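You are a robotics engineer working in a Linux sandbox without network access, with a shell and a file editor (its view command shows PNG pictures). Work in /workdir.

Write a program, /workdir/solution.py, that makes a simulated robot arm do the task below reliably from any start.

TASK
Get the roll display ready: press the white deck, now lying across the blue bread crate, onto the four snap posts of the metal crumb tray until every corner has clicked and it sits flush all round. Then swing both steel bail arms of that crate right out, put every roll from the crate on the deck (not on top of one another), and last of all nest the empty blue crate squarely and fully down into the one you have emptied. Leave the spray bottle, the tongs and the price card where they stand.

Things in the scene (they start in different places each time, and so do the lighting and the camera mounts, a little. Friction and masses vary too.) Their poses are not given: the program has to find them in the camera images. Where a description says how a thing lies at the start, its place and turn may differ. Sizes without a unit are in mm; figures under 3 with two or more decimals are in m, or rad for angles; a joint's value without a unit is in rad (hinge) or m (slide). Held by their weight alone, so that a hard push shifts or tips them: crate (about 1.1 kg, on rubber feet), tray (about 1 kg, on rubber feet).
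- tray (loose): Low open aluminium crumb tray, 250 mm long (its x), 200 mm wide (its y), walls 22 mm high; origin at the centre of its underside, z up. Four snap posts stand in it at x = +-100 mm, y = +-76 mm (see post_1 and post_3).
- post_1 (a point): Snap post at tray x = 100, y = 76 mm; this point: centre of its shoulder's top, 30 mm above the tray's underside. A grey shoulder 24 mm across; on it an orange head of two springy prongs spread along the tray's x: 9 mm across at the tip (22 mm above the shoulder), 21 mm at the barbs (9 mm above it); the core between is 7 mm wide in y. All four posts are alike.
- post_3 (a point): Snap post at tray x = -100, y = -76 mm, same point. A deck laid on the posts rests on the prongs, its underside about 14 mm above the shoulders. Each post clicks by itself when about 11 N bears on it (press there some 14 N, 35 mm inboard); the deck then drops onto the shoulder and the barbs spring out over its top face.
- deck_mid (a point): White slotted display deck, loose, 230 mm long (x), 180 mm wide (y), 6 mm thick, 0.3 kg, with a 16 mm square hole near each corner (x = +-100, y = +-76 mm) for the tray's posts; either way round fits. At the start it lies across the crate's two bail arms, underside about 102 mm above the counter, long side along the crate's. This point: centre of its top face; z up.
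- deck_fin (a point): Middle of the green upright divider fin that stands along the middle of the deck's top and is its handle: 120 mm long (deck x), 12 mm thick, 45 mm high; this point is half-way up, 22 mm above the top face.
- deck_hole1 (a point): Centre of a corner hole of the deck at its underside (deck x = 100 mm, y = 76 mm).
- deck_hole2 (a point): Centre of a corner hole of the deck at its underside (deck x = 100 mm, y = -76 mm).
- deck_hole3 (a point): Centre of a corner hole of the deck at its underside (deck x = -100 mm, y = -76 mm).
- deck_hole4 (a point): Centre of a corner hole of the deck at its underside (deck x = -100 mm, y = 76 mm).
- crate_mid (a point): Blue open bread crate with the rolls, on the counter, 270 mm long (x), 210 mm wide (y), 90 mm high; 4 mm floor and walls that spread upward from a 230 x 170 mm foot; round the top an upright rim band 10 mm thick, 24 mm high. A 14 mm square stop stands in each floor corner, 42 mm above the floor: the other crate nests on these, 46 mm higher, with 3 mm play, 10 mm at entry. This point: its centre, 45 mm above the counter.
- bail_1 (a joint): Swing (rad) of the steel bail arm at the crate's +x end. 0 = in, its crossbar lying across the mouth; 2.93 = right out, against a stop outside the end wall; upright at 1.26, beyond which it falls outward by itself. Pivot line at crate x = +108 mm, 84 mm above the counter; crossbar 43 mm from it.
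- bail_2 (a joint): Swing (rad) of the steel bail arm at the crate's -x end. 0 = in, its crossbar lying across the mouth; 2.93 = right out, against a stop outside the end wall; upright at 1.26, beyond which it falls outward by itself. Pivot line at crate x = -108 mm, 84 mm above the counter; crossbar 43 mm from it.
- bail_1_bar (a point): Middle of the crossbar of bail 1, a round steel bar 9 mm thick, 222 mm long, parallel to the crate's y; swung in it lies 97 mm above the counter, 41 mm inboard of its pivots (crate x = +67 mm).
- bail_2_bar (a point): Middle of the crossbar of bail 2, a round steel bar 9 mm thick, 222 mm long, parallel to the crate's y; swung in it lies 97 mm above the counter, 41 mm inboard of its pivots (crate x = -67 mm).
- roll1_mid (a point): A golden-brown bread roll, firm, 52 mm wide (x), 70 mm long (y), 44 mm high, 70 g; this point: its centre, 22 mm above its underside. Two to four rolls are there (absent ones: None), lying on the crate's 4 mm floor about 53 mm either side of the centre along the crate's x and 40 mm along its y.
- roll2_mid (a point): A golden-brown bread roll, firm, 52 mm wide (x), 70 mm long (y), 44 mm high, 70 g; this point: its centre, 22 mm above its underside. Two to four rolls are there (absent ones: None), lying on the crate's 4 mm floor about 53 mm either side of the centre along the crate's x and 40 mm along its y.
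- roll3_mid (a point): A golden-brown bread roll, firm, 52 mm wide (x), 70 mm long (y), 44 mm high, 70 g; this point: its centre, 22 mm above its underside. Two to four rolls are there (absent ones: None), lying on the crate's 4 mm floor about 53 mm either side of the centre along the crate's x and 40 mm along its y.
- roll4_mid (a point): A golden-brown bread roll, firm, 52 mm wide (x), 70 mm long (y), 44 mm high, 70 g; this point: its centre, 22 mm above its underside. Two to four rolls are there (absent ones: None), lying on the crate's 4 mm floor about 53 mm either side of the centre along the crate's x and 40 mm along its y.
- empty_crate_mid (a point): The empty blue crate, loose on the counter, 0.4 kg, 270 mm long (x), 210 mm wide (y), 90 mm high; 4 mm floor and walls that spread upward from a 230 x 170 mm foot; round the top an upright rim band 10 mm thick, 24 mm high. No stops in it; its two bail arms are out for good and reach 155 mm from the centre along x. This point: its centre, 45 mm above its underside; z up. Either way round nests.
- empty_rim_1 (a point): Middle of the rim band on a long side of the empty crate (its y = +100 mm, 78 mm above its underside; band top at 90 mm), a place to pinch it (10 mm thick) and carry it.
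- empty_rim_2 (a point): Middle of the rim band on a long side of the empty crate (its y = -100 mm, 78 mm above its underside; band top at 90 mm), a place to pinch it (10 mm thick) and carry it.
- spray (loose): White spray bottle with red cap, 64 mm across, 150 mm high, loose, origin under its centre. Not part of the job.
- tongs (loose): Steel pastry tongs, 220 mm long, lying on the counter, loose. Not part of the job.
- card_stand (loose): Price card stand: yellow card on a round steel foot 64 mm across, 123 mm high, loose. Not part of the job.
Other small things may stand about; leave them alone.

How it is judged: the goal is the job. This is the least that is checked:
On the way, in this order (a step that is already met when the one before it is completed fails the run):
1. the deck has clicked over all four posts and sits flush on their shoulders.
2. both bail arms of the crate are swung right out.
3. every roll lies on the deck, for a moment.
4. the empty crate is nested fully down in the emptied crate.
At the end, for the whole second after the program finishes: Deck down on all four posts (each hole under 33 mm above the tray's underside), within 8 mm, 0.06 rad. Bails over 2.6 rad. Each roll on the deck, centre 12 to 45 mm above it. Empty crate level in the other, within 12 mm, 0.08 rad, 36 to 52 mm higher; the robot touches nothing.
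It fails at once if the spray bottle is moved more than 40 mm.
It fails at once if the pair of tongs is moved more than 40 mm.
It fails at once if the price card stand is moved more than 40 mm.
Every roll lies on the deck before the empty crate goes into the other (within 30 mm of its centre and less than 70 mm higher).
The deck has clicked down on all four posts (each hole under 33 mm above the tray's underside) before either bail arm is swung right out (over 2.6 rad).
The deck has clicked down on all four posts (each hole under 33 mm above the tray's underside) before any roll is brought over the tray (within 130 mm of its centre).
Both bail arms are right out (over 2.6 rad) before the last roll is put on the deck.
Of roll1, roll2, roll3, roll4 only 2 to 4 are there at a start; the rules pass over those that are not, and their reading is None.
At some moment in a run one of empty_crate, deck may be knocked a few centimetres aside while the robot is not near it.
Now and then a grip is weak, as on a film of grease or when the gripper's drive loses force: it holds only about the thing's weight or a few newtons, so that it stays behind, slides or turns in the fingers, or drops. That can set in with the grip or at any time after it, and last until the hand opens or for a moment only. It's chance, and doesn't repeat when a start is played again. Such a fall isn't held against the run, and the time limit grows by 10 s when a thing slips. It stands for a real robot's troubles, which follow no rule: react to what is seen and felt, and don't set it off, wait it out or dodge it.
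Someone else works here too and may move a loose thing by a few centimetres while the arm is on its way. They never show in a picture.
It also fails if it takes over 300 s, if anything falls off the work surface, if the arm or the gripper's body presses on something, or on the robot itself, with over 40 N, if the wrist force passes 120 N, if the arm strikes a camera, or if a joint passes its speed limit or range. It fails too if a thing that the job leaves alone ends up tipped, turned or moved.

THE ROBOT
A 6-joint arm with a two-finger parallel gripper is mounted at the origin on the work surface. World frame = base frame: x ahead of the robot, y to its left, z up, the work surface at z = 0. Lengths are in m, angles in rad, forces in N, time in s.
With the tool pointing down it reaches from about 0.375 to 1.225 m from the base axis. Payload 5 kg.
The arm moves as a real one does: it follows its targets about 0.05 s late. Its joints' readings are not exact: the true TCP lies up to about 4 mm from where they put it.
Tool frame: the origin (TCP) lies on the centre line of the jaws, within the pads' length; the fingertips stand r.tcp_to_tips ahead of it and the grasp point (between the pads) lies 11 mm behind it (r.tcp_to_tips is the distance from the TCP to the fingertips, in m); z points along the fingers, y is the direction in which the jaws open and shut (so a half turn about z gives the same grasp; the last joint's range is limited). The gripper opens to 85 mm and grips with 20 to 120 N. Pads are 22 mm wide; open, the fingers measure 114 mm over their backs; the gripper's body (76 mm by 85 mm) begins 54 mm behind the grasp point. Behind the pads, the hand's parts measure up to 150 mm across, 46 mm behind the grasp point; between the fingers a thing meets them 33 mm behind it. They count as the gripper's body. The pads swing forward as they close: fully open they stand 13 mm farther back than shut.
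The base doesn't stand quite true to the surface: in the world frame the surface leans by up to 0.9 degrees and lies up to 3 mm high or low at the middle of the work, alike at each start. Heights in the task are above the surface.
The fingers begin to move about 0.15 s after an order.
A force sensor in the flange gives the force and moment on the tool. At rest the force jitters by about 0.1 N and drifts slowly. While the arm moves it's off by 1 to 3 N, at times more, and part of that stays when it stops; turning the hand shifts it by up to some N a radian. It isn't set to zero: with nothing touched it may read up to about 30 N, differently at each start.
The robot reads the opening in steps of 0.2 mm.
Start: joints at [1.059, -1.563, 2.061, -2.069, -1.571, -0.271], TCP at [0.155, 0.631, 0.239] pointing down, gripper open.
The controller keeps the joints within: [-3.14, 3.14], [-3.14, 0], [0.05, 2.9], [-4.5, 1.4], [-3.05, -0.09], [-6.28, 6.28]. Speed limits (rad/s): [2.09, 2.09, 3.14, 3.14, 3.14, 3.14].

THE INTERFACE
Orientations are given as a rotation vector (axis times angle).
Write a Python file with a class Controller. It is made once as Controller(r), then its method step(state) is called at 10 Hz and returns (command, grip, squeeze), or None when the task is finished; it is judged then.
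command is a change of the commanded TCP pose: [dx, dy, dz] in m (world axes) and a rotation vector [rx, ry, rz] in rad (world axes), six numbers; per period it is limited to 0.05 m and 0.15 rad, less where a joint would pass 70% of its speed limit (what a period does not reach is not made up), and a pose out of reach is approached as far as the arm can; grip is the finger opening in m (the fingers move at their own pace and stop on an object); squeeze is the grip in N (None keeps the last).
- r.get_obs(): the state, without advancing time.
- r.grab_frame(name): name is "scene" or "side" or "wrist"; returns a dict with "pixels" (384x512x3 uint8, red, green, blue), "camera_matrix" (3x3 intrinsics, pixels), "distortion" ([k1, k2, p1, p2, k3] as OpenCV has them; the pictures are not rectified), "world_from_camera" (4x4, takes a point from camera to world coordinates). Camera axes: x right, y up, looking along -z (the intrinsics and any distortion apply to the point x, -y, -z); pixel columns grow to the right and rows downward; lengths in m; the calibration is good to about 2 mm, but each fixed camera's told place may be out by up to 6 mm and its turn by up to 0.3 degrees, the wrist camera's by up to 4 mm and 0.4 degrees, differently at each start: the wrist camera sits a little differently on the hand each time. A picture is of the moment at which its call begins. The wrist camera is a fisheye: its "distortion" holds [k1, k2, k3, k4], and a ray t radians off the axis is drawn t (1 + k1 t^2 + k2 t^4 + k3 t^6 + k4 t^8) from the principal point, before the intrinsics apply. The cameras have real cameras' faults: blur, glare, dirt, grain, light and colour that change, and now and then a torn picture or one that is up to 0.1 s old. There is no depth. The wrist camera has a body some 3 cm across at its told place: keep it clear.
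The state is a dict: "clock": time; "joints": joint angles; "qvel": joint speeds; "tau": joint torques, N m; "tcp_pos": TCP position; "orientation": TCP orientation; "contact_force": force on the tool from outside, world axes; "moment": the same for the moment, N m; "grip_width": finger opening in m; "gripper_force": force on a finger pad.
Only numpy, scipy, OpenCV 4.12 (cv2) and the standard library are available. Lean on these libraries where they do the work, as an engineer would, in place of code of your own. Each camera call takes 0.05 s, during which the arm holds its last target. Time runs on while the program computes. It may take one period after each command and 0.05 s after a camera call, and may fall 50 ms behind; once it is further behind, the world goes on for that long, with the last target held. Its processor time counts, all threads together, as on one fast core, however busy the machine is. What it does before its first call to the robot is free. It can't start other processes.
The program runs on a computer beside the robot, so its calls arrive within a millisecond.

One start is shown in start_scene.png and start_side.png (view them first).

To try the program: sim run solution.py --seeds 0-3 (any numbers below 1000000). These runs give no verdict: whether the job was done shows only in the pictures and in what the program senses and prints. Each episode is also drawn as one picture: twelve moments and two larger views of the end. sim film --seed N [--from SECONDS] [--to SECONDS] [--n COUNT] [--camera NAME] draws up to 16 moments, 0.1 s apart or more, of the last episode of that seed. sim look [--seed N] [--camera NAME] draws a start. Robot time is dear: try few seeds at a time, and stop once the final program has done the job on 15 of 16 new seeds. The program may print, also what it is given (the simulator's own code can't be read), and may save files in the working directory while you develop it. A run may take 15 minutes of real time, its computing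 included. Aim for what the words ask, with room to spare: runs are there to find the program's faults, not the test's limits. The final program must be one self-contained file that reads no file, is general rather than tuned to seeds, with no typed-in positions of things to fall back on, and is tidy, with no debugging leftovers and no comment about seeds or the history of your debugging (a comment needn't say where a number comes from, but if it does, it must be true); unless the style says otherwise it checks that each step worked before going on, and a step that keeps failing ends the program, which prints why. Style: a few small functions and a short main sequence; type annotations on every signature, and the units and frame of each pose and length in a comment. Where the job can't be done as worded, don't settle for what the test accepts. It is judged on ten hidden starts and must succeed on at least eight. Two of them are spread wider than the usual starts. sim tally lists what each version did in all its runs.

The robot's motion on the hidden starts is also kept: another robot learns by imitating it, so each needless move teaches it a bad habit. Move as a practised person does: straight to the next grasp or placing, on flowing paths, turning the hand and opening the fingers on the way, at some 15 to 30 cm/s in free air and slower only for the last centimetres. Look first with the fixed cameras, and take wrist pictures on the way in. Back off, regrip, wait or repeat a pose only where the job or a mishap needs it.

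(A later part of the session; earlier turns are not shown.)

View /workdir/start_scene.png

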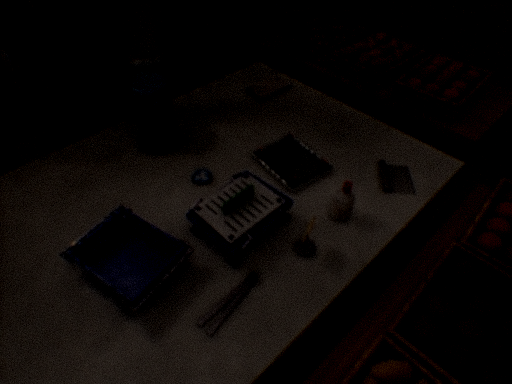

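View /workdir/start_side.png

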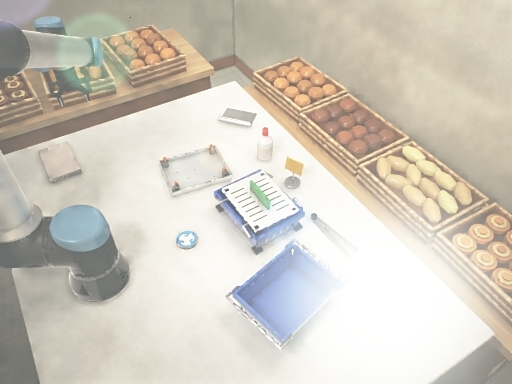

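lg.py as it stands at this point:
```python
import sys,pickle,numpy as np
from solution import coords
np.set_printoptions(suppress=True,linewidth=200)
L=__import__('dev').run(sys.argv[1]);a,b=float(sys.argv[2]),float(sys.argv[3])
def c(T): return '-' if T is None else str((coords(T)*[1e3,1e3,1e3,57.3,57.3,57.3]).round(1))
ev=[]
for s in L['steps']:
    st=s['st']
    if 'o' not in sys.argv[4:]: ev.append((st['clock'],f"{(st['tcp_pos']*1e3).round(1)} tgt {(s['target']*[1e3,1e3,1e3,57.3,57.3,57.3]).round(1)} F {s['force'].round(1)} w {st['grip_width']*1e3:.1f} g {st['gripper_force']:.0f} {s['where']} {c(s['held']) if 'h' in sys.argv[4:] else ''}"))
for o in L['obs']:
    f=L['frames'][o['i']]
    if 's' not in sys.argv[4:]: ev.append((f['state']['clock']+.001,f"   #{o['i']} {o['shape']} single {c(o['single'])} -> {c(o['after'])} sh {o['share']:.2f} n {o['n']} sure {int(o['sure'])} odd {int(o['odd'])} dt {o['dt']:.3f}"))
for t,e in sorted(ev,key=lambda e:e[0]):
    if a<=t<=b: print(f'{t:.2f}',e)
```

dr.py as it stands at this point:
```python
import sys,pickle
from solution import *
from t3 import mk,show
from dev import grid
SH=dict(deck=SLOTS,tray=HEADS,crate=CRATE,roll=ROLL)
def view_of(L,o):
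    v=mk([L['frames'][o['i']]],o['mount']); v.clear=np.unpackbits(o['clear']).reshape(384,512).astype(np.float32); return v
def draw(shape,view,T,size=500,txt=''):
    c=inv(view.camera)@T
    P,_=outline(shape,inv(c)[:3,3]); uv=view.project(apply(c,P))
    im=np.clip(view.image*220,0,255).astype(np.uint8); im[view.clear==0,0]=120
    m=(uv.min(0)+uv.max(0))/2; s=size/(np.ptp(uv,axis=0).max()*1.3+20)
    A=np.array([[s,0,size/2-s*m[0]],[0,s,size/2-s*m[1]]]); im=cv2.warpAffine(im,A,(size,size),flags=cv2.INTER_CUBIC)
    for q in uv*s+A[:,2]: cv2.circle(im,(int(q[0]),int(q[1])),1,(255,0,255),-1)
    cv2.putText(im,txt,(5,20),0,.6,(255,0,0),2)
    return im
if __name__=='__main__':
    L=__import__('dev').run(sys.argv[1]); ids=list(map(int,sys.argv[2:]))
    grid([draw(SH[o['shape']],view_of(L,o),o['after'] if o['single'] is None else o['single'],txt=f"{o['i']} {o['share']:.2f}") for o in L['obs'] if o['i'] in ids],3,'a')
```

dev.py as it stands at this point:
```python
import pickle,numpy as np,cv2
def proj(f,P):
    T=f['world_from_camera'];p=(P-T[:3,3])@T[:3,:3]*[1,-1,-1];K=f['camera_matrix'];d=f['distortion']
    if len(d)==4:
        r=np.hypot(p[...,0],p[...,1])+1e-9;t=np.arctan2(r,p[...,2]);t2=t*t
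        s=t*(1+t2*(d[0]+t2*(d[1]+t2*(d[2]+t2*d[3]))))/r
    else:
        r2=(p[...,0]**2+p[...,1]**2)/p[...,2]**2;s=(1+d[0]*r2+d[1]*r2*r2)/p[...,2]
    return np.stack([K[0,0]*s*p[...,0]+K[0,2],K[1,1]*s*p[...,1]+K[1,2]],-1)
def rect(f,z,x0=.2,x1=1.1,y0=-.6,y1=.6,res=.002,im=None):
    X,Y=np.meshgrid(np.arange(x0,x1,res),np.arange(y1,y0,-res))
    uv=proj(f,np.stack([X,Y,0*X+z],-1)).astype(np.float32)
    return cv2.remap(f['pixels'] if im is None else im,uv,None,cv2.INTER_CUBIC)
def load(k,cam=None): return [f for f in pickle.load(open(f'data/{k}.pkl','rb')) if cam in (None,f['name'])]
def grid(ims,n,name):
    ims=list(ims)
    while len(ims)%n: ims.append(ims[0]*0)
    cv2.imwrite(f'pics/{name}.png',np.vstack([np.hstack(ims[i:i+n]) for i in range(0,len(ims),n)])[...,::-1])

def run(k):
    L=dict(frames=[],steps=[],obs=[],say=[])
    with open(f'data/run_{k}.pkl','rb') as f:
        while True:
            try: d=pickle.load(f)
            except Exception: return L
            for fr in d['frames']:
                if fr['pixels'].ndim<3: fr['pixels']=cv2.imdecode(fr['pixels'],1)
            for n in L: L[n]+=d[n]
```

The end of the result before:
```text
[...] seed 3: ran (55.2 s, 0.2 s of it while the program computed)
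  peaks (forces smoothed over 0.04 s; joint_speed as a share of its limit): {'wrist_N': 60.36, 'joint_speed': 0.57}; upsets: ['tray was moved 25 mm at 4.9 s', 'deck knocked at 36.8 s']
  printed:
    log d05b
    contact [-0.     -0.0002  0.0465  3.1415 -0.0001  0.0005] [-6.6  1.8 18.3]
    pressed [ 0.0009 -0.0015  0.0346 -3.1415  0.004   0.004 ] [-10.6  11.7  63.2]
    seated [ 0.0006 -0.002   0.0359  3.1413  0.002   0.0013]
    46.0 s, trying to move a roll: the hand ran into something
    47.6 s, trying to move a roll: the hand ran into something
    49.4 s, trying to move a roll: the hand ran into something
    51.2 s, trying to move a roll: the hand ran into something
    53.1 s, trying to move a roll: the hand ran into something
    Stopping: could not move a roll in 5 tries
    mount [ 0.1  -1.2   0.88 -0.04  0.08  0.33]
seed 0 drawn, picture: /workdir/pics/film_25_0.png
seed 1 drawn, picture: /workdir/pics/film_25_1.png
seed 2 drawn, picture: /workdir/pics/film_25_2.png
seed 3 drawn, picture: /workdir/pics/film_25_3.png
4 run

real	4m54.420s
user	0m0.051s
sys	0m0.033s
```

```bash
cd /workdir; cat > sq <<'E'
#!/bin/bash
sed 's/single//; s/  */ /g; s/ dt.*//; s/\[ /[/g; s/nest_crate//; s/move_roll//; s/fit_deck//'
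E
chmod +x sq; python3 lg.py d05b 33 47 o | grep deck| ./sq; python3 lg.py d05b 45.5 46.1 s | ./sq; echo; python3 lg.py 2b13 54 58 h | ./sq | sed 's/tgt \[[^]]*\]//'; python3 lg.py 2b13 62.6 64 s | ./sq
```

View /workdir/pics/film_25_3.png

```text
36.55 #75 deck - -> [466.2 -327.1 39.3 174.3 -0.1 0. ] sh 0.00 n 0 sure 0 odd 0
36.80 #76 deck - -> [466.2 -327.1 39.3 174.3 -0.1 0. ] sh 0.00 n 0 sure 0 odd 0
37.05 #77 deck - -> [466.2 -327.1 39.3 174.3 -0.1 0. ] sh 0.00 n 0 sure 0 odd 0
37.30 #78 deck - -> [466.2 -327.1 39.3 174.3 -0.1 0. ] sh 0.00 n 0 sure 0 odd 0
37.55 #79 deck - -> [466.2 -327.1 39.3 174.3 -0.1 0. ] sh 0.00 n 0 sure 0 odd 0
37.80 #80 deck - -> [466.2 -327.1 39.3 174.3 -0.1 0. ] sh 0.00 n 0 sure 0 odd 0
43.85 #87 deck - -> [466.2 -327.1 39.3 174.3 -0.1 0. ] sh 0.00 n 0 sure 0 odd 0
44.10 #88 deck [463.3 -321.3 39.3 174.6 -0.1 0. ] -> [463.3 -321.3 39.3 174.6 -0.1 0. ] sh 0.64 n 52 sure 0 odd 0
44.35 #89 deck [462.3 -320.8 39.2 173.8 -0.1 0. ] -> [462.8 -321.2 39.1 174.3 -0.1 0. ] sh 0.69 n 49 sure 1 odd 0
44.60 #90 deck - -> [462.8 -321.2 39.1 174.3 -0.1 0. ] sh 0.00 n 0 sure 0 odd 0
44.85 #91 deck [462.2 -320.8 39.4 174.2 -0.1 0. ] -> [462.3 -321. 38.8 174.2 -0.1 0. ] sh 0.98 n 64 sure 1 odd 0
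45.10 #92 deck - -> [462.3 -321. 38.8 174.2 -0.1 0. ] sh 0.00 n 0 sure 0 odd 0
45.35 #93 deck [462. -320.6 39.8 174.2 -0. 0. ] -> [462.2 -320.8 38.8 174.1 -0.1 0. ] sh 1.00 n 63 sure 1 odd 0
46.80 #94 deck - -> [462.2 -320.8 39.3 174.1 -0.1 0. ] sh 0.00 n 0 sure 0 odd 0
45.50 [512.8 -258.3 149.9] tgt [511.5 -272.4 141.2 -94.1 -0. 0.2] F [6.2 4.1 0.8] w 51.2 g 34 /lay_roll/move/run 
45.60 [512. -268.8 144.6] tgt [511.1 -276.6 130.7 -95.9 -0. -0.1] F [6.5 2.5 0.4] w 51.2 g 34 /lay_roll/move/run 
45.70 [511.5 -275. 135.7] tgt [511.1 -276.6 116.7 -95.9 -0. -0.1] F [7.6 1.7 0.3] w 51.2 g 34 /lay_roll/move/run 
45.80 [511.2 -276.9 123.2] tgt [511.1 -276.6 102.7 -95.9 -0. -0.1] F [8.4 2. 0.2] w 51.2 g 34 /lay_roll/move/run 
45.90 [512. -277.9 110.2] tgt [511.1 -276.6 88.7 -95.9 -0. -0.1] F [6.7 -7.5 25.1] w 51.2 g 39 /lay_roll/move/run 
46.00 [512.9 -279.4 97.6] tgt [512.9 -279.4 101.3 -96. -0.3 0.2] F [6.3 -13.8 30.6] w 51.2 g 51 back_off 
46.10 [512.5 -279.1 96. ] tgt [512.9 -279.4 108.6 -96. -0.3 0.2] F [6.2 3.1 -3.6] w 51.2 g 50 back_off 

54.00 [425.4 249.4 254. ]  F [-3.3 1.4 -3.7] w 8.0 g 98 /carry/move/run [-0.2 101.5 -76.2 -179.8 -0.5 0. ]
54.00 #122 crate - -> [635.1 -30.4 4.6 83.3 -0.1 -0.3] sh 0.00 n 0 sure 0 odd 0
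54.15 [435.2 224.8 253.5]  F [-5.5 3.3 -2.4] w 8.0 g 98 /carry/move/run [-0.2 101.5 -76.2 -179.8 -0.5 0. ]
54.25 [445.1 200.6 253.1]  F [-4.3 1.5 -4. ] w 8.0 g 98 /carry/move/run [-0.2 101.5 -76.2 -179.8 -0.5 0. ]
54.25 #123 crate - -> [635.1 -30.4 4.6 83.3 -0.1 -0.3] sh 0.00 n 0 sure 0 odd 0
54.40 [454.9 176. 252.7]  F [-4.6 2.1 -2.9] w 8.0 g 98 /carry/move/run [-0.2 101.5 -76.2 -179.8 -0.5 0. ]
54.50 [464.7 151.8 252.4]  F [-6.1 2.2 -3.9] w 8.0 g 98 /carry/move/run [-0.2 101.5 -76.2 -179.8 -0.5 0. ]
54.50 #124 crate - -> [635.1 -30.4 4.6 83.3 -0.1 -0.3] sh 0.00 n 0 sure 0 odd 0
54.65 [474.5 127.4 251.9]  F [-5.3 4.9 -3.3] w 8.0 g 98 /carry/move/run [-0.2 101.5 -76.2 -179.8 -0.5 0. ]
54.75 [484.3 103.2 251.7]  F [-5.5 1.7 -3.6] w 8.0 g 98 /carry/move/run [-0.2 101.5 -76.2 -179.8 -0.5 0. ]
54.75 #125 crate - -> [635.1 -30.4 4.6 83.3 -0.1 -0.3] sh 0.00 n 0 sure 0 odd 0
54.90 [494. 78.7 251.2]  F [-6.4 2.3 -3.1] w 8.0 g 98 /carry/move/run [-0.2 101.5 -76.2 -179.8 -0.5 0. ]
55.00 [503.9 54.5 251. ]  F [-4.8 1.6 -3.2] w 8.0 g 98 /carry/move/run [-0.2 101.5 -76.2 -179.8 -0.5 0. ]
55.15 [513.6 30.1 250.5]  F [-8.6 1.3 -3.1] w 8.0 g 98 /carry/move/run [-0.2 101.5 -76.2 -179.8 -0.5 0. ]
55.25 [522.4 8.8 247.5]  F [-6. 0.4 -3.6] w 8.0 g 98 /carry/move/run [0.1 100.6 -76.2 179.9 -0.2 -0.2]
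55.40 [528.6 -6.4 238.4]  F [-5.6 1.7 -2.2] w 8.0 g 98 /carry/move/run [0.1 100.6 -76.2 179.9 -0.2 -0.2]
55.50 [532.6 -15.4 223.5]  F [-5.1 1.2 -3.3] w 8.0 g 98 /carry/move/run [-0.1 100.4 -76. 180. -0.1 -0.1]
55.65 [534.3 -18.5 204.1]  F [-5.6 1.1 -2.2] w 8.0 g 98 /carry/move/run [-0.1 100.5 -76. 180. -0.1 -0.2]
55.80 [534.5 -18.6 183.9]  F [-5. 1.6 -1.3] w 8.0 g 98 /carry/move/run [-0.1 100.5 -76. 180. -0.1 -0.2]
55.90 [534.4 -18.7 165.8]  F [-6.1 1.3 -3. ] w 8.0 g 98 /set_down/run [-0.2 100.6 -76.1 -180. -0. -0.1]
56.05 [534.6 -18.7 152. ]  F [-6.2 0.6 -3. ] w 8.0 g 98 /set_down/run [-0.2 100.6 -76.1 -180. -0. -0.1]
56.15 [534. -18.6 142.8]  F [-13.1 3.2 2.5] w 8.0 g 99 /set_down/run [-0.2 100.6 -76.1 -180. -0. -0.1]
56.25 [534.3 -18.6 137.9]  F [-0. 0. -0.] w 8.0 g 101 /set_down/press [-0.2 100.6 -76.1 -180. -0. -0.1]
56.35 [534.7 -18.7 135.3]  F [-0.2 -0.5 2.1] w 8.0 g 102 /set_down/press [-0.2 100.6 -76.1 -180. -0. -0.1]
56.45 [535. -18.8 133. ]  F [-0.5 0.7 3.8] w 8.0 g 106 /set_down/press [-0.2 100.6 -76.1 -180. -0. -0.1]
56.55 [535.1 -18.9 131. ]  F [-0.2 -0.1 5.5] w 8.0 g 110 /set_down/press [-0.2 100.6 -76.1 -180. -0. -0.1]
56.65 [535.2 -18.9 129.6]  F [-0.3 0.1 6.5] w 8.0 g 112 /set_down/press [-0.2 100.6 -76.1 -180. -0. -0.1]
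56.75 [535.3 -18.9 128.6]  F [-1.3 -0.4 8.5] w 8.0 g 115 /release/grip -
56.85 [535.4 -19. 128.7]  F [-2.4 0.1 7.4] w 8.0 g 114 /release/grip -
56.95 [535.6 -19. 129. ]  F [8.9 -2.2 -10.4] w 13.9 g 1 /release/grip -
57.05 [535.2 -18.9 128.6]  F [9.4 -2.3 -8.6] w 28.7 g 0 /release/move/run -
57.15 [535.1 -18.9 131.7]  F [8.7 -2.3 -9.5] w 29.9 g 0 /release/move/run -
57.25 [535.1 -18.9 141.2]  F [8.9 -2.8 -9.3] w 29.9 g 0 /release/move/run -
57.35 [535.1 -18.9 157.1]  F [10.5 -3.1 -8.7] w 29.9 g 0 /release/move/run -
57.45 [535.2 -18.9 179.2]  F [8.6 -1.4 -9.6] w 29.9 g 0 /run -
57.55 [535.6 -19. 201.5]  F [8.9 -1.8 -8.7] w 29.9 g 0 /run -
57.65 [535.6 -19. 217.1]  F [8.8 -2.7 -8.2] w 29.9 g 0 /run -
57.75 [535.6 -19. 226.2]  F [8.5 -2.4 -9. ] w 29.9 g 0 /confirm -
57.75 #131 crate [635.1 -29.9 62.5 81.7 0.8 -2.3] -> [635.1 -29.9 62.5 81.7 0.8 -2.3] sh 1.00 n 86 sure 0 odd 0
57.90 [535.4 -19. 228.9]  F [8.7 -2.6 -8.2] w 29.9 g 0 back_off/grip -
57.90 #132 crate [635.1 -29.7 62.7 81.8 0.7 -2.3] -> [635.4 -29.8 62.2 81.9 0.7 -2.7] sh 1.00 n 86 sure 1 odd 0
62.60 [535.4 -18.8 128.2] tgt [535.4 -18.8 128.2 -96.4 0.3 0.7] F [-30.6 8.1 66.7] w 7.6 g 108 /release/grip 
62.70 [535.9 -19. 128.6] tgt [535.4 -18.8 128.2 -96.4 0.3 0.7] F [-8.8 1.4 24.6] w 7.6 g 102 /release/grip 
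62.80 [535.6 -18.9 128.6] tgt [535.4 -18.8 128.2 -96.4 0.3 0.7] F [4.3 -1.5 0.8] w 13.5 g 0 /release/grip 
62.90 [535.4 -18.8 128.3] tgt [535.4 -18.8 134.5 -96.4 0.3 0.7] F [4.4 -1.4 0.6] w 28.3 g 0 /release/move/run 
63.00 [535.2 -18.8 131.3] tgt [535.4 -18.8 147. -96.4 0.3 0.7] F [4.9 -0.4 0.2] w 29.9 g 0 /release/move/run 
63.10 [535.2 -18.8 140.9] tgt [535.4 -18.8 165.7 -96.4 0.3 0.7] F [4.8 -1.6 1.4] w 29.9 g 0 /release/move/run 
63.20 [535.2 -18.8 156.8] tgt [535.4 -18.8 190.7 -96.4 0.3 0.7] F [4.6 -2. 0.5] w 29.9 g 0 /release/move/run 
63.30 [535.3 -18.8 178.9] tgt [535.4 -18.8 209.5 -96.4 0.3 0.7] F [3.7 -1.1 -1.1] w 29.9 g 0 /run 
63.40 [535.7 -18.9 201.2] tgt [535.4 -18.8 222. -96.4 0.3 0.7] F [4.8 -2.7 1.5] w 29.9 g 0 /run 
63.50 [535.7 -18.9 216.8] tgt [535.4 -18.8 228.2 -96.4 0.3 0.7] F [4.7 -2.6 1. ] w 29.9 g 0 /run 
63.60 [535.7 -18.9 225.9] tgt [535.4 -18.8 228.2 -96.4 0.3 0.7] F [5.7 -1.3 0.5] w 29.9 g 0 /confirm 
63.75 [535.6 -18.9 228.5] tgt [535.4 -18.8 228.2 -96.4 0.3 0.7] F [4.9 -1.9 0.4] w 29.9 g 0
```

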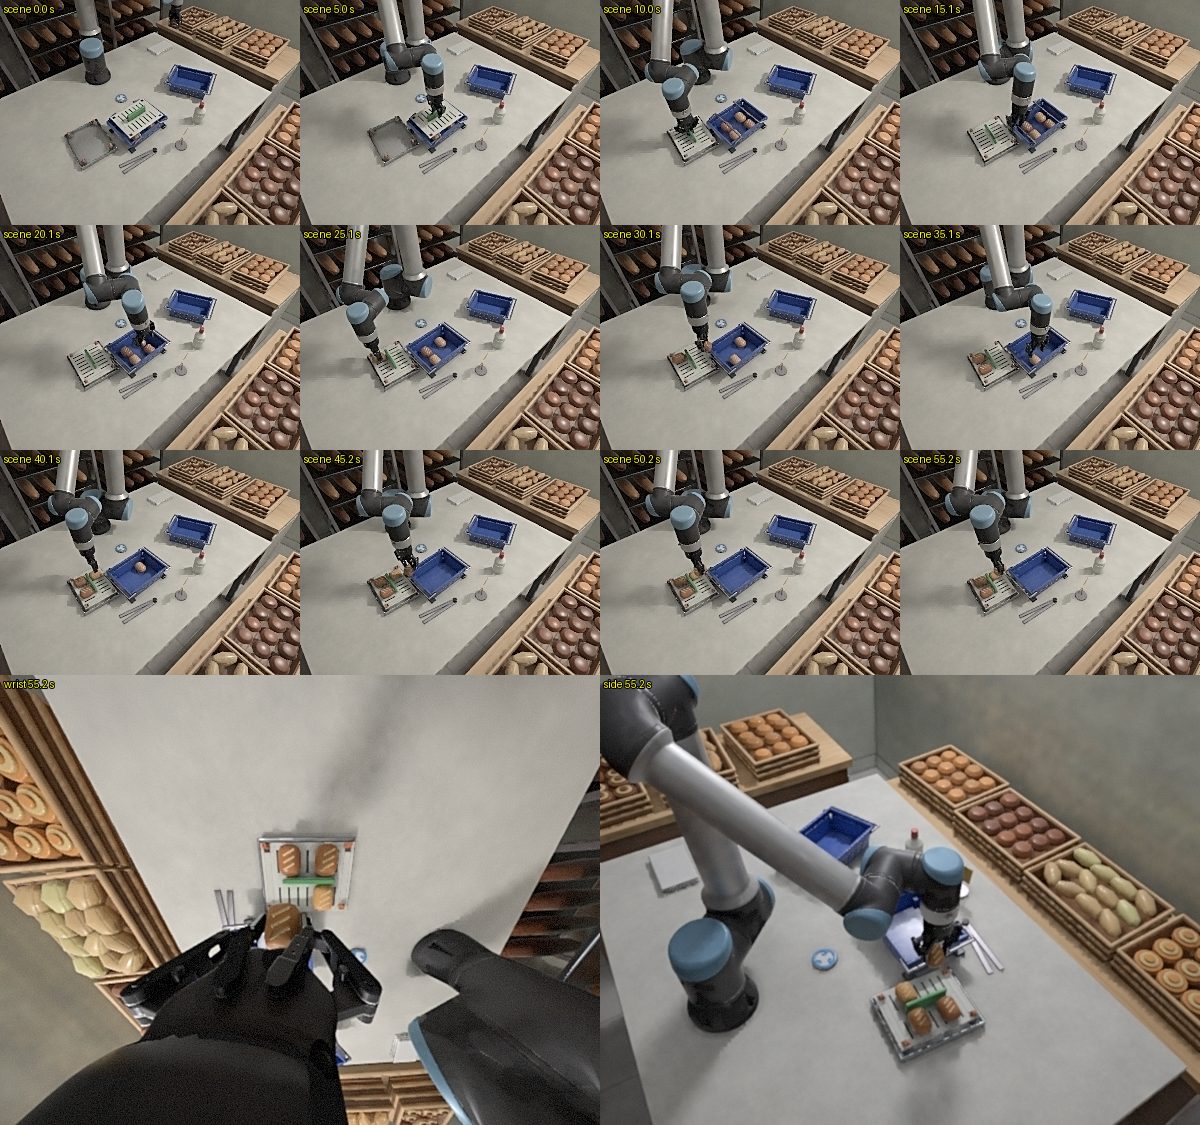

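```bash
cd /workdir; python3 lg.py d05b 0 47 o | grep -v "roll\|deck"| tail -2| ./sq;python3 lg.py d05b 35 47 o | grep roll| ./sq; python3 dr.py d05b 77 79 87 90 91 93; python3 -c "
from dr import *
from dev import run
L=run('2b13');o=[o for o in L['obs'] if o['i'] in(120,121,122,123,124,131)]
grid([draw(CRATE,view_of(L,x),x['after']) for x in o],3,'b')"
```

View /workdir/pics/a.png

View /workdir/pics/b.png

```text
17.15 #47 crate [575.4 -89.7 2.4 91.7 0.1 0.1] -> [575.3 -89.7 3.3 91.7 0.1 0.1] sh 0.99 n 90 sure 1 odd 0
18.80 #48 crate [576.4 -90. 3.1 91.7 0.1 -0.2] -> [575.5 -89.8 3.5 91.7 0.1 0. ] sh 0.99 n 103 sure 1 odd 0
35.10 #74 roll [616.5 -140.1 30. 89.9 0.3 0. ] -> [617.1 -140.2 30.1 90.4 0.2 0.1] sh 0.98 n 46 sure 1 odd 0
40.15 #81 roll [427.6 -275.4 60.2 174.7 0. 0.1] -> [427.6 -275.4 60.2 174.7 0. 0.1] sh 0.98 n 46 sure 0 odd 0
41.00 #82 roll [533.6 -34.5 29.8 88.9 0.2 0.1] -> [533.6 -34.5 29.8 88.9 0.2 0.1] sh 1.00 n 46 sure 0 odd 0
41.25 #83 roll [533.5 -34.7 29.8 89.2 0.2 0. ] -> [533.5 -34.6 29.8 89.1 0.2 0.1] sh 0.93 n 46 sure 1 odd 0
41.50 #84 roll [533.3 -35.1 29.7 90.7 0.2 0.1] -> [533.5 -34.8 29.9 89.5 0.2 0.1] sh 0.96 n 46 sure 1 odd 0
41.65 #85 roll [533.3 -35.3 29.7 90.3 0.2 0.1] -> [533.4 -35. 29.9 89.7 0.2 0.1] sh 0.96 n 46 sure 1 odd 0
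42.40 #86 roll [532.6 -35.3 30.1 87.8 0.2 0. ] -> [533.4 -35.1 30.1 89.4 0.2 0.1] sh 0.94 n 52 sure 1 odd 0
```

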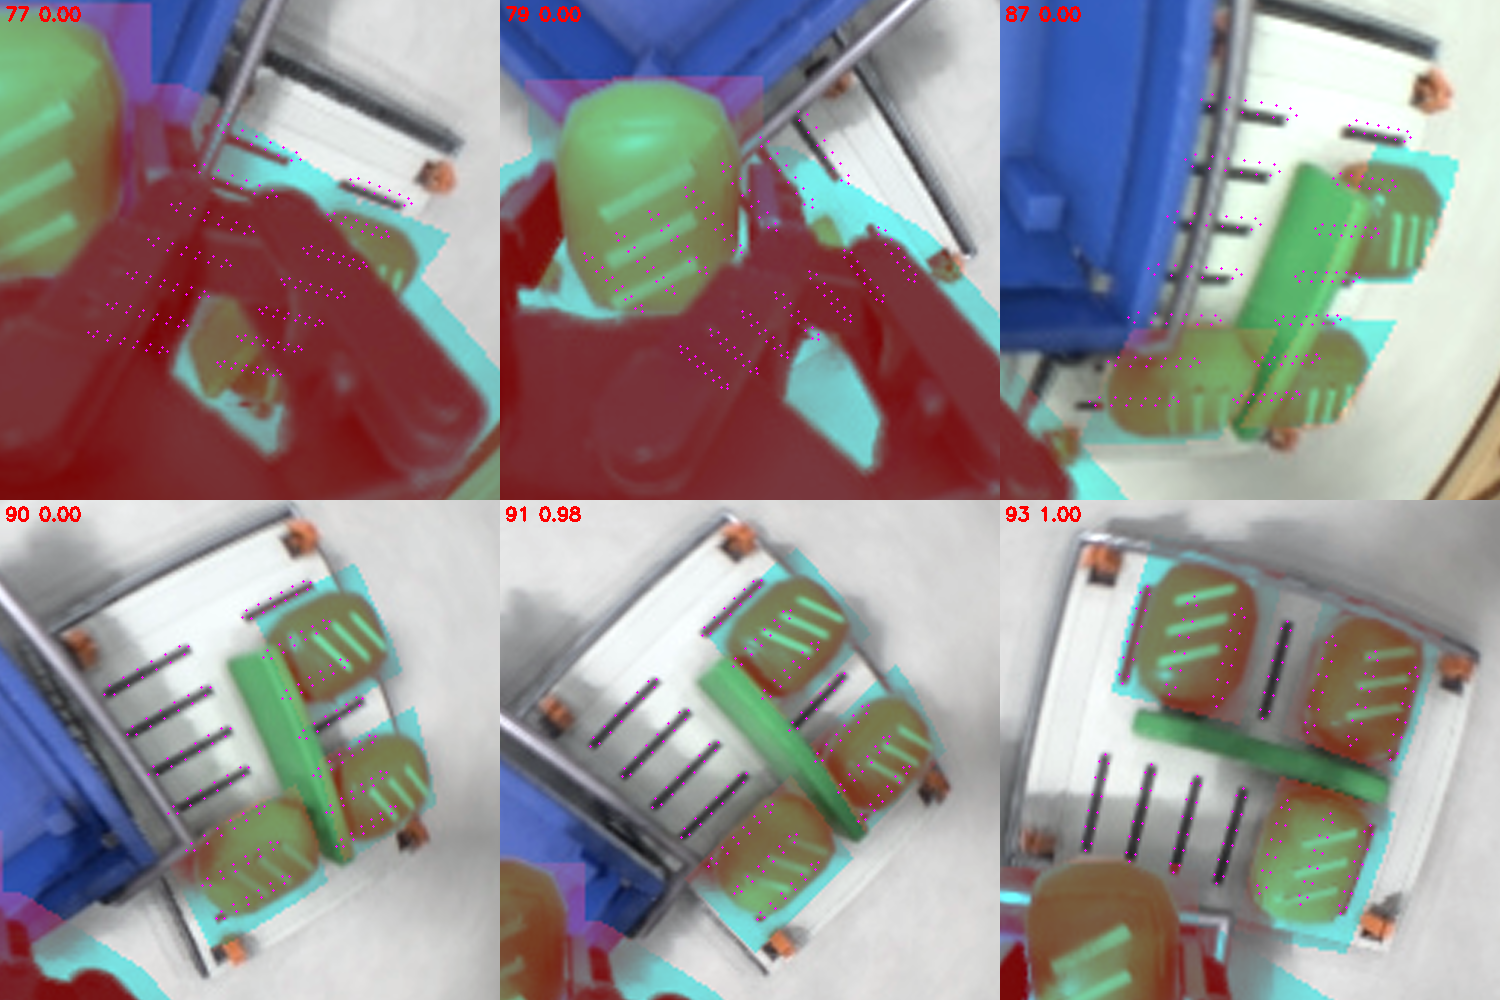

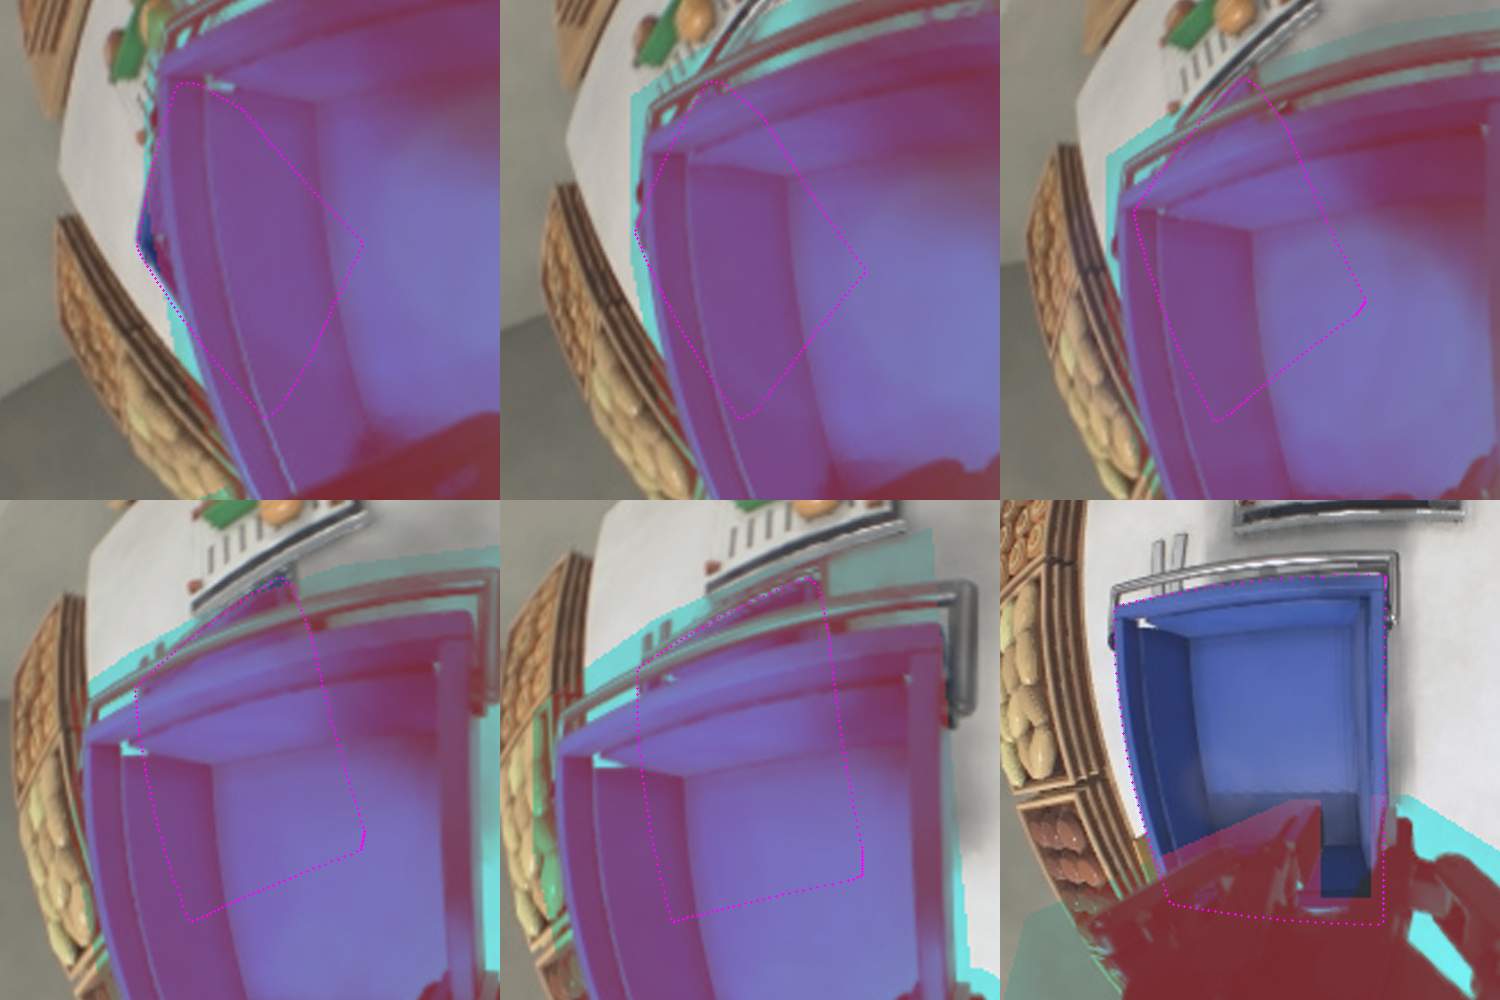

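```bash
cd /workdir; for k in 2b13 3c49; do python3 lg.py $k 14 70 o | grep "crate \[" | awk 'NR>9' | ./sq | sed 's/-> .* sh/sh/'; echo; done; python3 lg.py 3c49 56 59 s | ./sq | sed 's/tgt \[[^]]*\]//' | grep -v "/carry/"
```

```text


56.51 [466.8 -74.3 168.2]  F [1.5 7.1 -2.2] w 8.0 g 98 /set_down/run 
56.66 [466.9 -74.3 154.4]  F [1.4 8.2 -2.4] w 8.0 g 98 /set_down/run 
56.76 [466.9 -74.2 145.1]  F [1.2 7.2 -2.7] w 8.0 g 98 /set_down/run 
56.86 [466.9 -74.2 139.3]  F [-0. 0. 0.] w 8.0 g 98 /set_down/press 
56.96 [467. -74.2 136.4]  F [0.6 0.4 0.7] w 8.0 g 98 /set_down/press 
57.06 [467.2 -74.3 134. ]  F [1.2 1. 1.4] w 8.0 g 98 /set_down/press 
57.16 [467.3 -74.3 131.6]  F [2.3 0.5 1. ] w 8.0 g 98 /set_down/press 
57.26 [467.3 -74.4 129.2]  F [2.1 0.2 1.3] w 8.0 g 98 /set_down/press 
57.36 [467.4 -74.4 126.7]  F [3.7 0. 1.1] w 8.0 g 98 /set_down/press 
57.46 [467.5 -74.4 124.3]  F [4.2 -0.1 1.7] w 8.0 g 98 /set_down/press 
57.56 [468.4 -74.9 122.9]  F [-10.9 7.4 49.5] w 8.0 g 105 /release/grip 
57.66 [469.2 -75.3 123.2]  F [0.7 1.5 13. ] w 8.0 g 100 /release/grip 
57.76 [468.6 -75. 123.1]  F [0.3 0.5 2.9] w 13.9 g 0 /release/grip 
57.86 [468.4 -74.9 122.9]  F [0.7 0.5 3.6] w 28.7 g 0 /release/move/run 
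57.96 [468.2 -74.8 126. ]  F [0. 1.1 2. ] w 29.9 g 0 /release/move/run 
58.06 [468.2 -74.8 135.5]  F [0.3 -0. 3.1] w 29.9 g 0 /release/move/run 
58.16 [468.2 -74.8 151.4]  F [-0. 0.3 3.1] w 29.9 g 0 /release/move/run 
58.26 [468.3 -74.9 173.5]  F [0.1 1.9 3.5] w 29.9 g 0 /run 
58.36 [468.6 -75. 195.8]  F [0.8 1.3 4.2] w 29.9 g 0 /run 
58.46 [468.7 -75.1 211.4]  F [0.6 0.9 4. ] w 29.9 g 0 /run 
58.56 [468.6 -75. 220.5]  F [0.9 0.6 3.6] w 29.9 g 0 /confirm 
58.71 [468.5 -75. 223.1]  F [0.2 1. 2.4] w 29.9 g 0
```

```bash
cd /workdir; for k in 2b13 3c49; do python3 lg.py $k 14 70 o | ./sq | grep "crate \[" | awk 'NR>11' | sed 's/ sure.*//'; echo; done
```

```text
22.75 #69 crate [623.8 -33.3 1.6 83.2 -0.1 -0.2] -> [624. -33.3 1.4 83.1 0.1 -0.2] sh 0.97 n 85
23.00 #70 crate [623.8 -33.8 1.9 83.3 -0.1 -0.1] -> [623.9 -33.7 2.2 83.1 0.2 -0.1] sh 0.97 n 90
23.15 #71 crate [624.4 -30.4 2.1 83.2 -0. -0.2] -> [623.9 -33.6 2.1 83.1 0.2 -0.1] sh 0.85 n 91
23.60 #72 crate [624. -33.6 1.9 83.2 -0. -0.1] -> [623.9 -33.6 2.4 83.1 0.2 -0. ] sh 0.97 n 89
25.25 #73 crate [624.8 -32.3 3.5 83.2 -0. -0.5] -> [624. -33.6 2.3 83.1 0.2 -0.1] sh 0.97 n 101
47.95 #105 crate [630.9 -29.6 5.1 83.3 -0.1 -0.3] -> [630.9 -29.6 5.1 83.3 -0.1 -0.3] sh 1.00 n 68
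48.20 #106 crate [629.9 -31.6 9.4 83.3 -0.2 -0.2] -> [629.4 -32. 7.9 83.4 -0.1 -0.2] sh 0.96 n 67
48.35 #107 crate [629.5 -33.7 1.1 83.2 -0. -0.3] -> [629.4 -32.7 4.2 83.3 -0.1 -0.2] sh 1.00 n 82
49.60 #108 crate [425.6 285.3 1.4 29.6 -0.3 -0.1] -> [425.6 285.3 1.4 29.6 -0.3 -0.1] sh 0.97 n 110
49.85 #109 crate [425.8 285.3 1.1 29.5 -0.3 -0.1] -> [425.6 285.3 1.3 29.6 -0.3 -0. ] sh 1.00 n 96
50.10 #110 crate [425.8 285.3 0.9 29.5 -0.2 -0. ] -> [425.6 285.4 1.2 29.5 -0.3 0.1] sh 1.00 n 86
50.35 #111 crate [426. 285.5 1.2 29.5 -0.3 -0. ] -> [425.7 285.4 1.3 29.5 -0.3 0.1] sh 1.00 n 84
50.50 #112 crate [426.2 285.6 1.6 29.6 -0.3 -0. ] -> [425.8 285.4 1.4 29.5 -0.3 0. ] sh 1.00 n 83
50.65 #113 crate [426.2 286.2 2.2 29.7 -0.3 -0.1] -> [425.9 285.5 1.5 29.5 -0.3 0. ] sh 1.00 n 89
51.30 #114 crate [426.5 285.7 1.6 29.7 -0.4 -0.1] -> [426. 285.5 1.6 29.5 -0.3 -0. ] sh 1.00 n 83
52.35 #115 crate [636.5 -30.9 3.9 81.7 -0.1 -0.3] -> [629.8 -32.6 4.5 83.3 -0.2 -0.5] sh 0.81 n 82
52.60 #116 crate [637.6 -29.9 3.9 82.8 -0. -0.3] -> [629.8 -32.6 4.5 83.3 -0.2 -0.5] sh 0.95 n 79
52.85 #117 crate [638.4 -32.2 3.6 83.9 -0.1 -0.3] -> [637.3 -30.5 4. 83.5 -0. -0.3] sh 1.00 n 76
53.10 #118 crate [631.3 -33.2 3.6 83.8 -0.1 -0.3] -> [635.1 -30.4 4.6 83.3 -0.1 -0.3] sh 1.00 n 57
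57.75 #131 crate [635.1 -29.9 62.5 81.7 0.8 -2.3] -> [635.1 -29.9 62.5 81.7 0.8 -2.3] sh 1.00 n 86
57.90 #132 crate [635.1 -29.7 62.7 81.8 0.7 -2.3] -> [635.4 -29.8 62.2 81.9 0.7 -2.7] sh 1.00 n 86
58.45 #133 crate [635. -29.9 62.5 81.8 0.9 -2.3] -> [635.8 -30. 61.7 82. 0.6 -3.2] sh 1.00 n 86
58.60 #134 crate [635.2 -29.8 62.5 81.8 0.8 -2.4] -> [636.2 -30. 61.3 82.1 0.5 -3.5] sh 1.00 n 87
59.25 #135 crate [637.5 -29.1 62.6 81.8 0.4 -3.1] -> [637.3 -30. 60.5 82.7 -0.1 -5.6] sh 0.96 n 85
63.60 #144 crate [638.3 -32.8 46.5 83.2 -0.3 0.4] -> [638.3 -32.8 46.5 83.2 -0.3 0.4] sh 1.00 n 89
63.75 #145 crate [638.3 -32.6 46.7 83.2 -0.4 0.4] -> [638.2 -32.7 46.8 83.2 -0.3 0.6] sh 1.00 n 90

48.86 #92 crate [568.3 -86.3 3. 82.1 -0.1 -0.3] -> [570.3 -75. 4.4 81.4 -0.2 -0.3] sh 1.00 n 67
49.11 #93 crate [568.9 -87.4 0.4 81.9 -0. -0.2] -> [568.9 -87.3 1.5 82. -0.1 -0.3] sh 1.00 n 82
49.16 #94 crate [569.1 -87.4 0.5 81.8 -0. -0.2] -> [569. -87.5 1. 81.9 -0. -0.2] sh 0.99 n 85
50.31 #95 crate [408.9 389.5 4.1 -23.7 -0.2 0.2] -> [408.9 389.5 4.1 -23.7 -0.2 0.2] sh 0.90 n 47
50.56 #96 crate [409.5 391.2 4.4 -25.2 -0.3 0.2] -> [409.7 390.8 4.2 -24.6 -0.2 0.2] sh 0.71 n 49
50.81 #97 crate [415.9 395.3 2.6 -25.1 -0.2 0.2] -> [414.2 394.3 3. -25.3 -0.2 0.2] sh 0.84 n 73
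51.06 #98 crate [415.7 396.8 2.4 -25.6 -0.3 0.2] -> [415.8 396.9 1.8 -25.6 -0.2 0.2] sh 0.97 n 96
51.21 #99 crate [415.9 397.3 2.6 -25.8 -0.2 0.2] -> [416.1 397.2 1.8 -25.7 -0.3 0.2] sh 0.96 n 100
51.36 #100 crate [416.2 397.5 2.7 -25.8 -0.3 0.2] -> [416.2 397.3 2. -25.8 -0.3 0.2] sh 0.96 n 103
52.01 #101 crate [416.9 398.1 1.4 -26. -0.2 0.2] -> [416.4 397.4 1.9 -25.8 -0.3 0.2] sh 0.95 n 88
53.06 #102 crate [579.3 -86.6 4. 83.2 -0.2 -0.2] -> [569. -87.5 1. 81.9 -0. -0.2] sh 0.78 n 82
53.31 #103 crate [578.8 -87.6 4.4 82.2 -0.1 -0.1] -> [578.8 -87.2 4.1 82.6 -0.1 -0.2] sh 0.80 n 92
53.56 #104 crate [572.2 -88.4 4.8 82.3 -0.1 -0.2] -> [575.3 -88.1 4. 82.4 -0.1 -0.1] sh 0.82 n 108
53.81 #105 crate [570.6 -88.9 4.9 81.8 -0.1 -0.2] -> [573.4 -89.5 3.6 82.2 -0.1 -0.1] sh 0.93 n 144
53.96 #106 crate [571.5 -96. 3.3 82.2 -0.3 -0.3] -> [572.8 -91.5 3.2 82.2 -0.1 -0.1] sh 0.97 n 155
54.21 #107 crate [567.9 -93.1 3.7 81.5 -0.2 -0.2] -> [571.5 -92.4 3.2 82.2 -0.1 -0.2] sh 0.99 n 158
54.46 #108 crate [566.8 -91.7 3.4 81.2 -0.1 -0.3] -> [570. -91.3 4. 82. -0.1 -0.2] sh 0.97 n 127
54.71 #109 crate [567.3 -91.1 3.4 81.2 -0.1 -0.3] -> [568.5 -90.1 4.8 81.7 -0.1 -0.3] sh 0.97 n 95
54.96 #110 crate [567.3 -86.7 4. 81.6 -0.2 -0.3] -> [567.2 -88.1 6. 81.5 -0.1 -0.2] sh 1.00 n 62
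58.56 #118 crate [566.4 -87.9 46.8 -98.1 0.3 -0.1] -> [566.4 -87.9 46.8 -98.1 0.3 -0.1] sh 1.00 n 86
58.71 #119 crate [566.4 -87.7 47. -98.1 0.4 -0.1] -> [566.2 -87.7 47.2 -98.1 0.3 -0.3] sh 0.99 n 87
```

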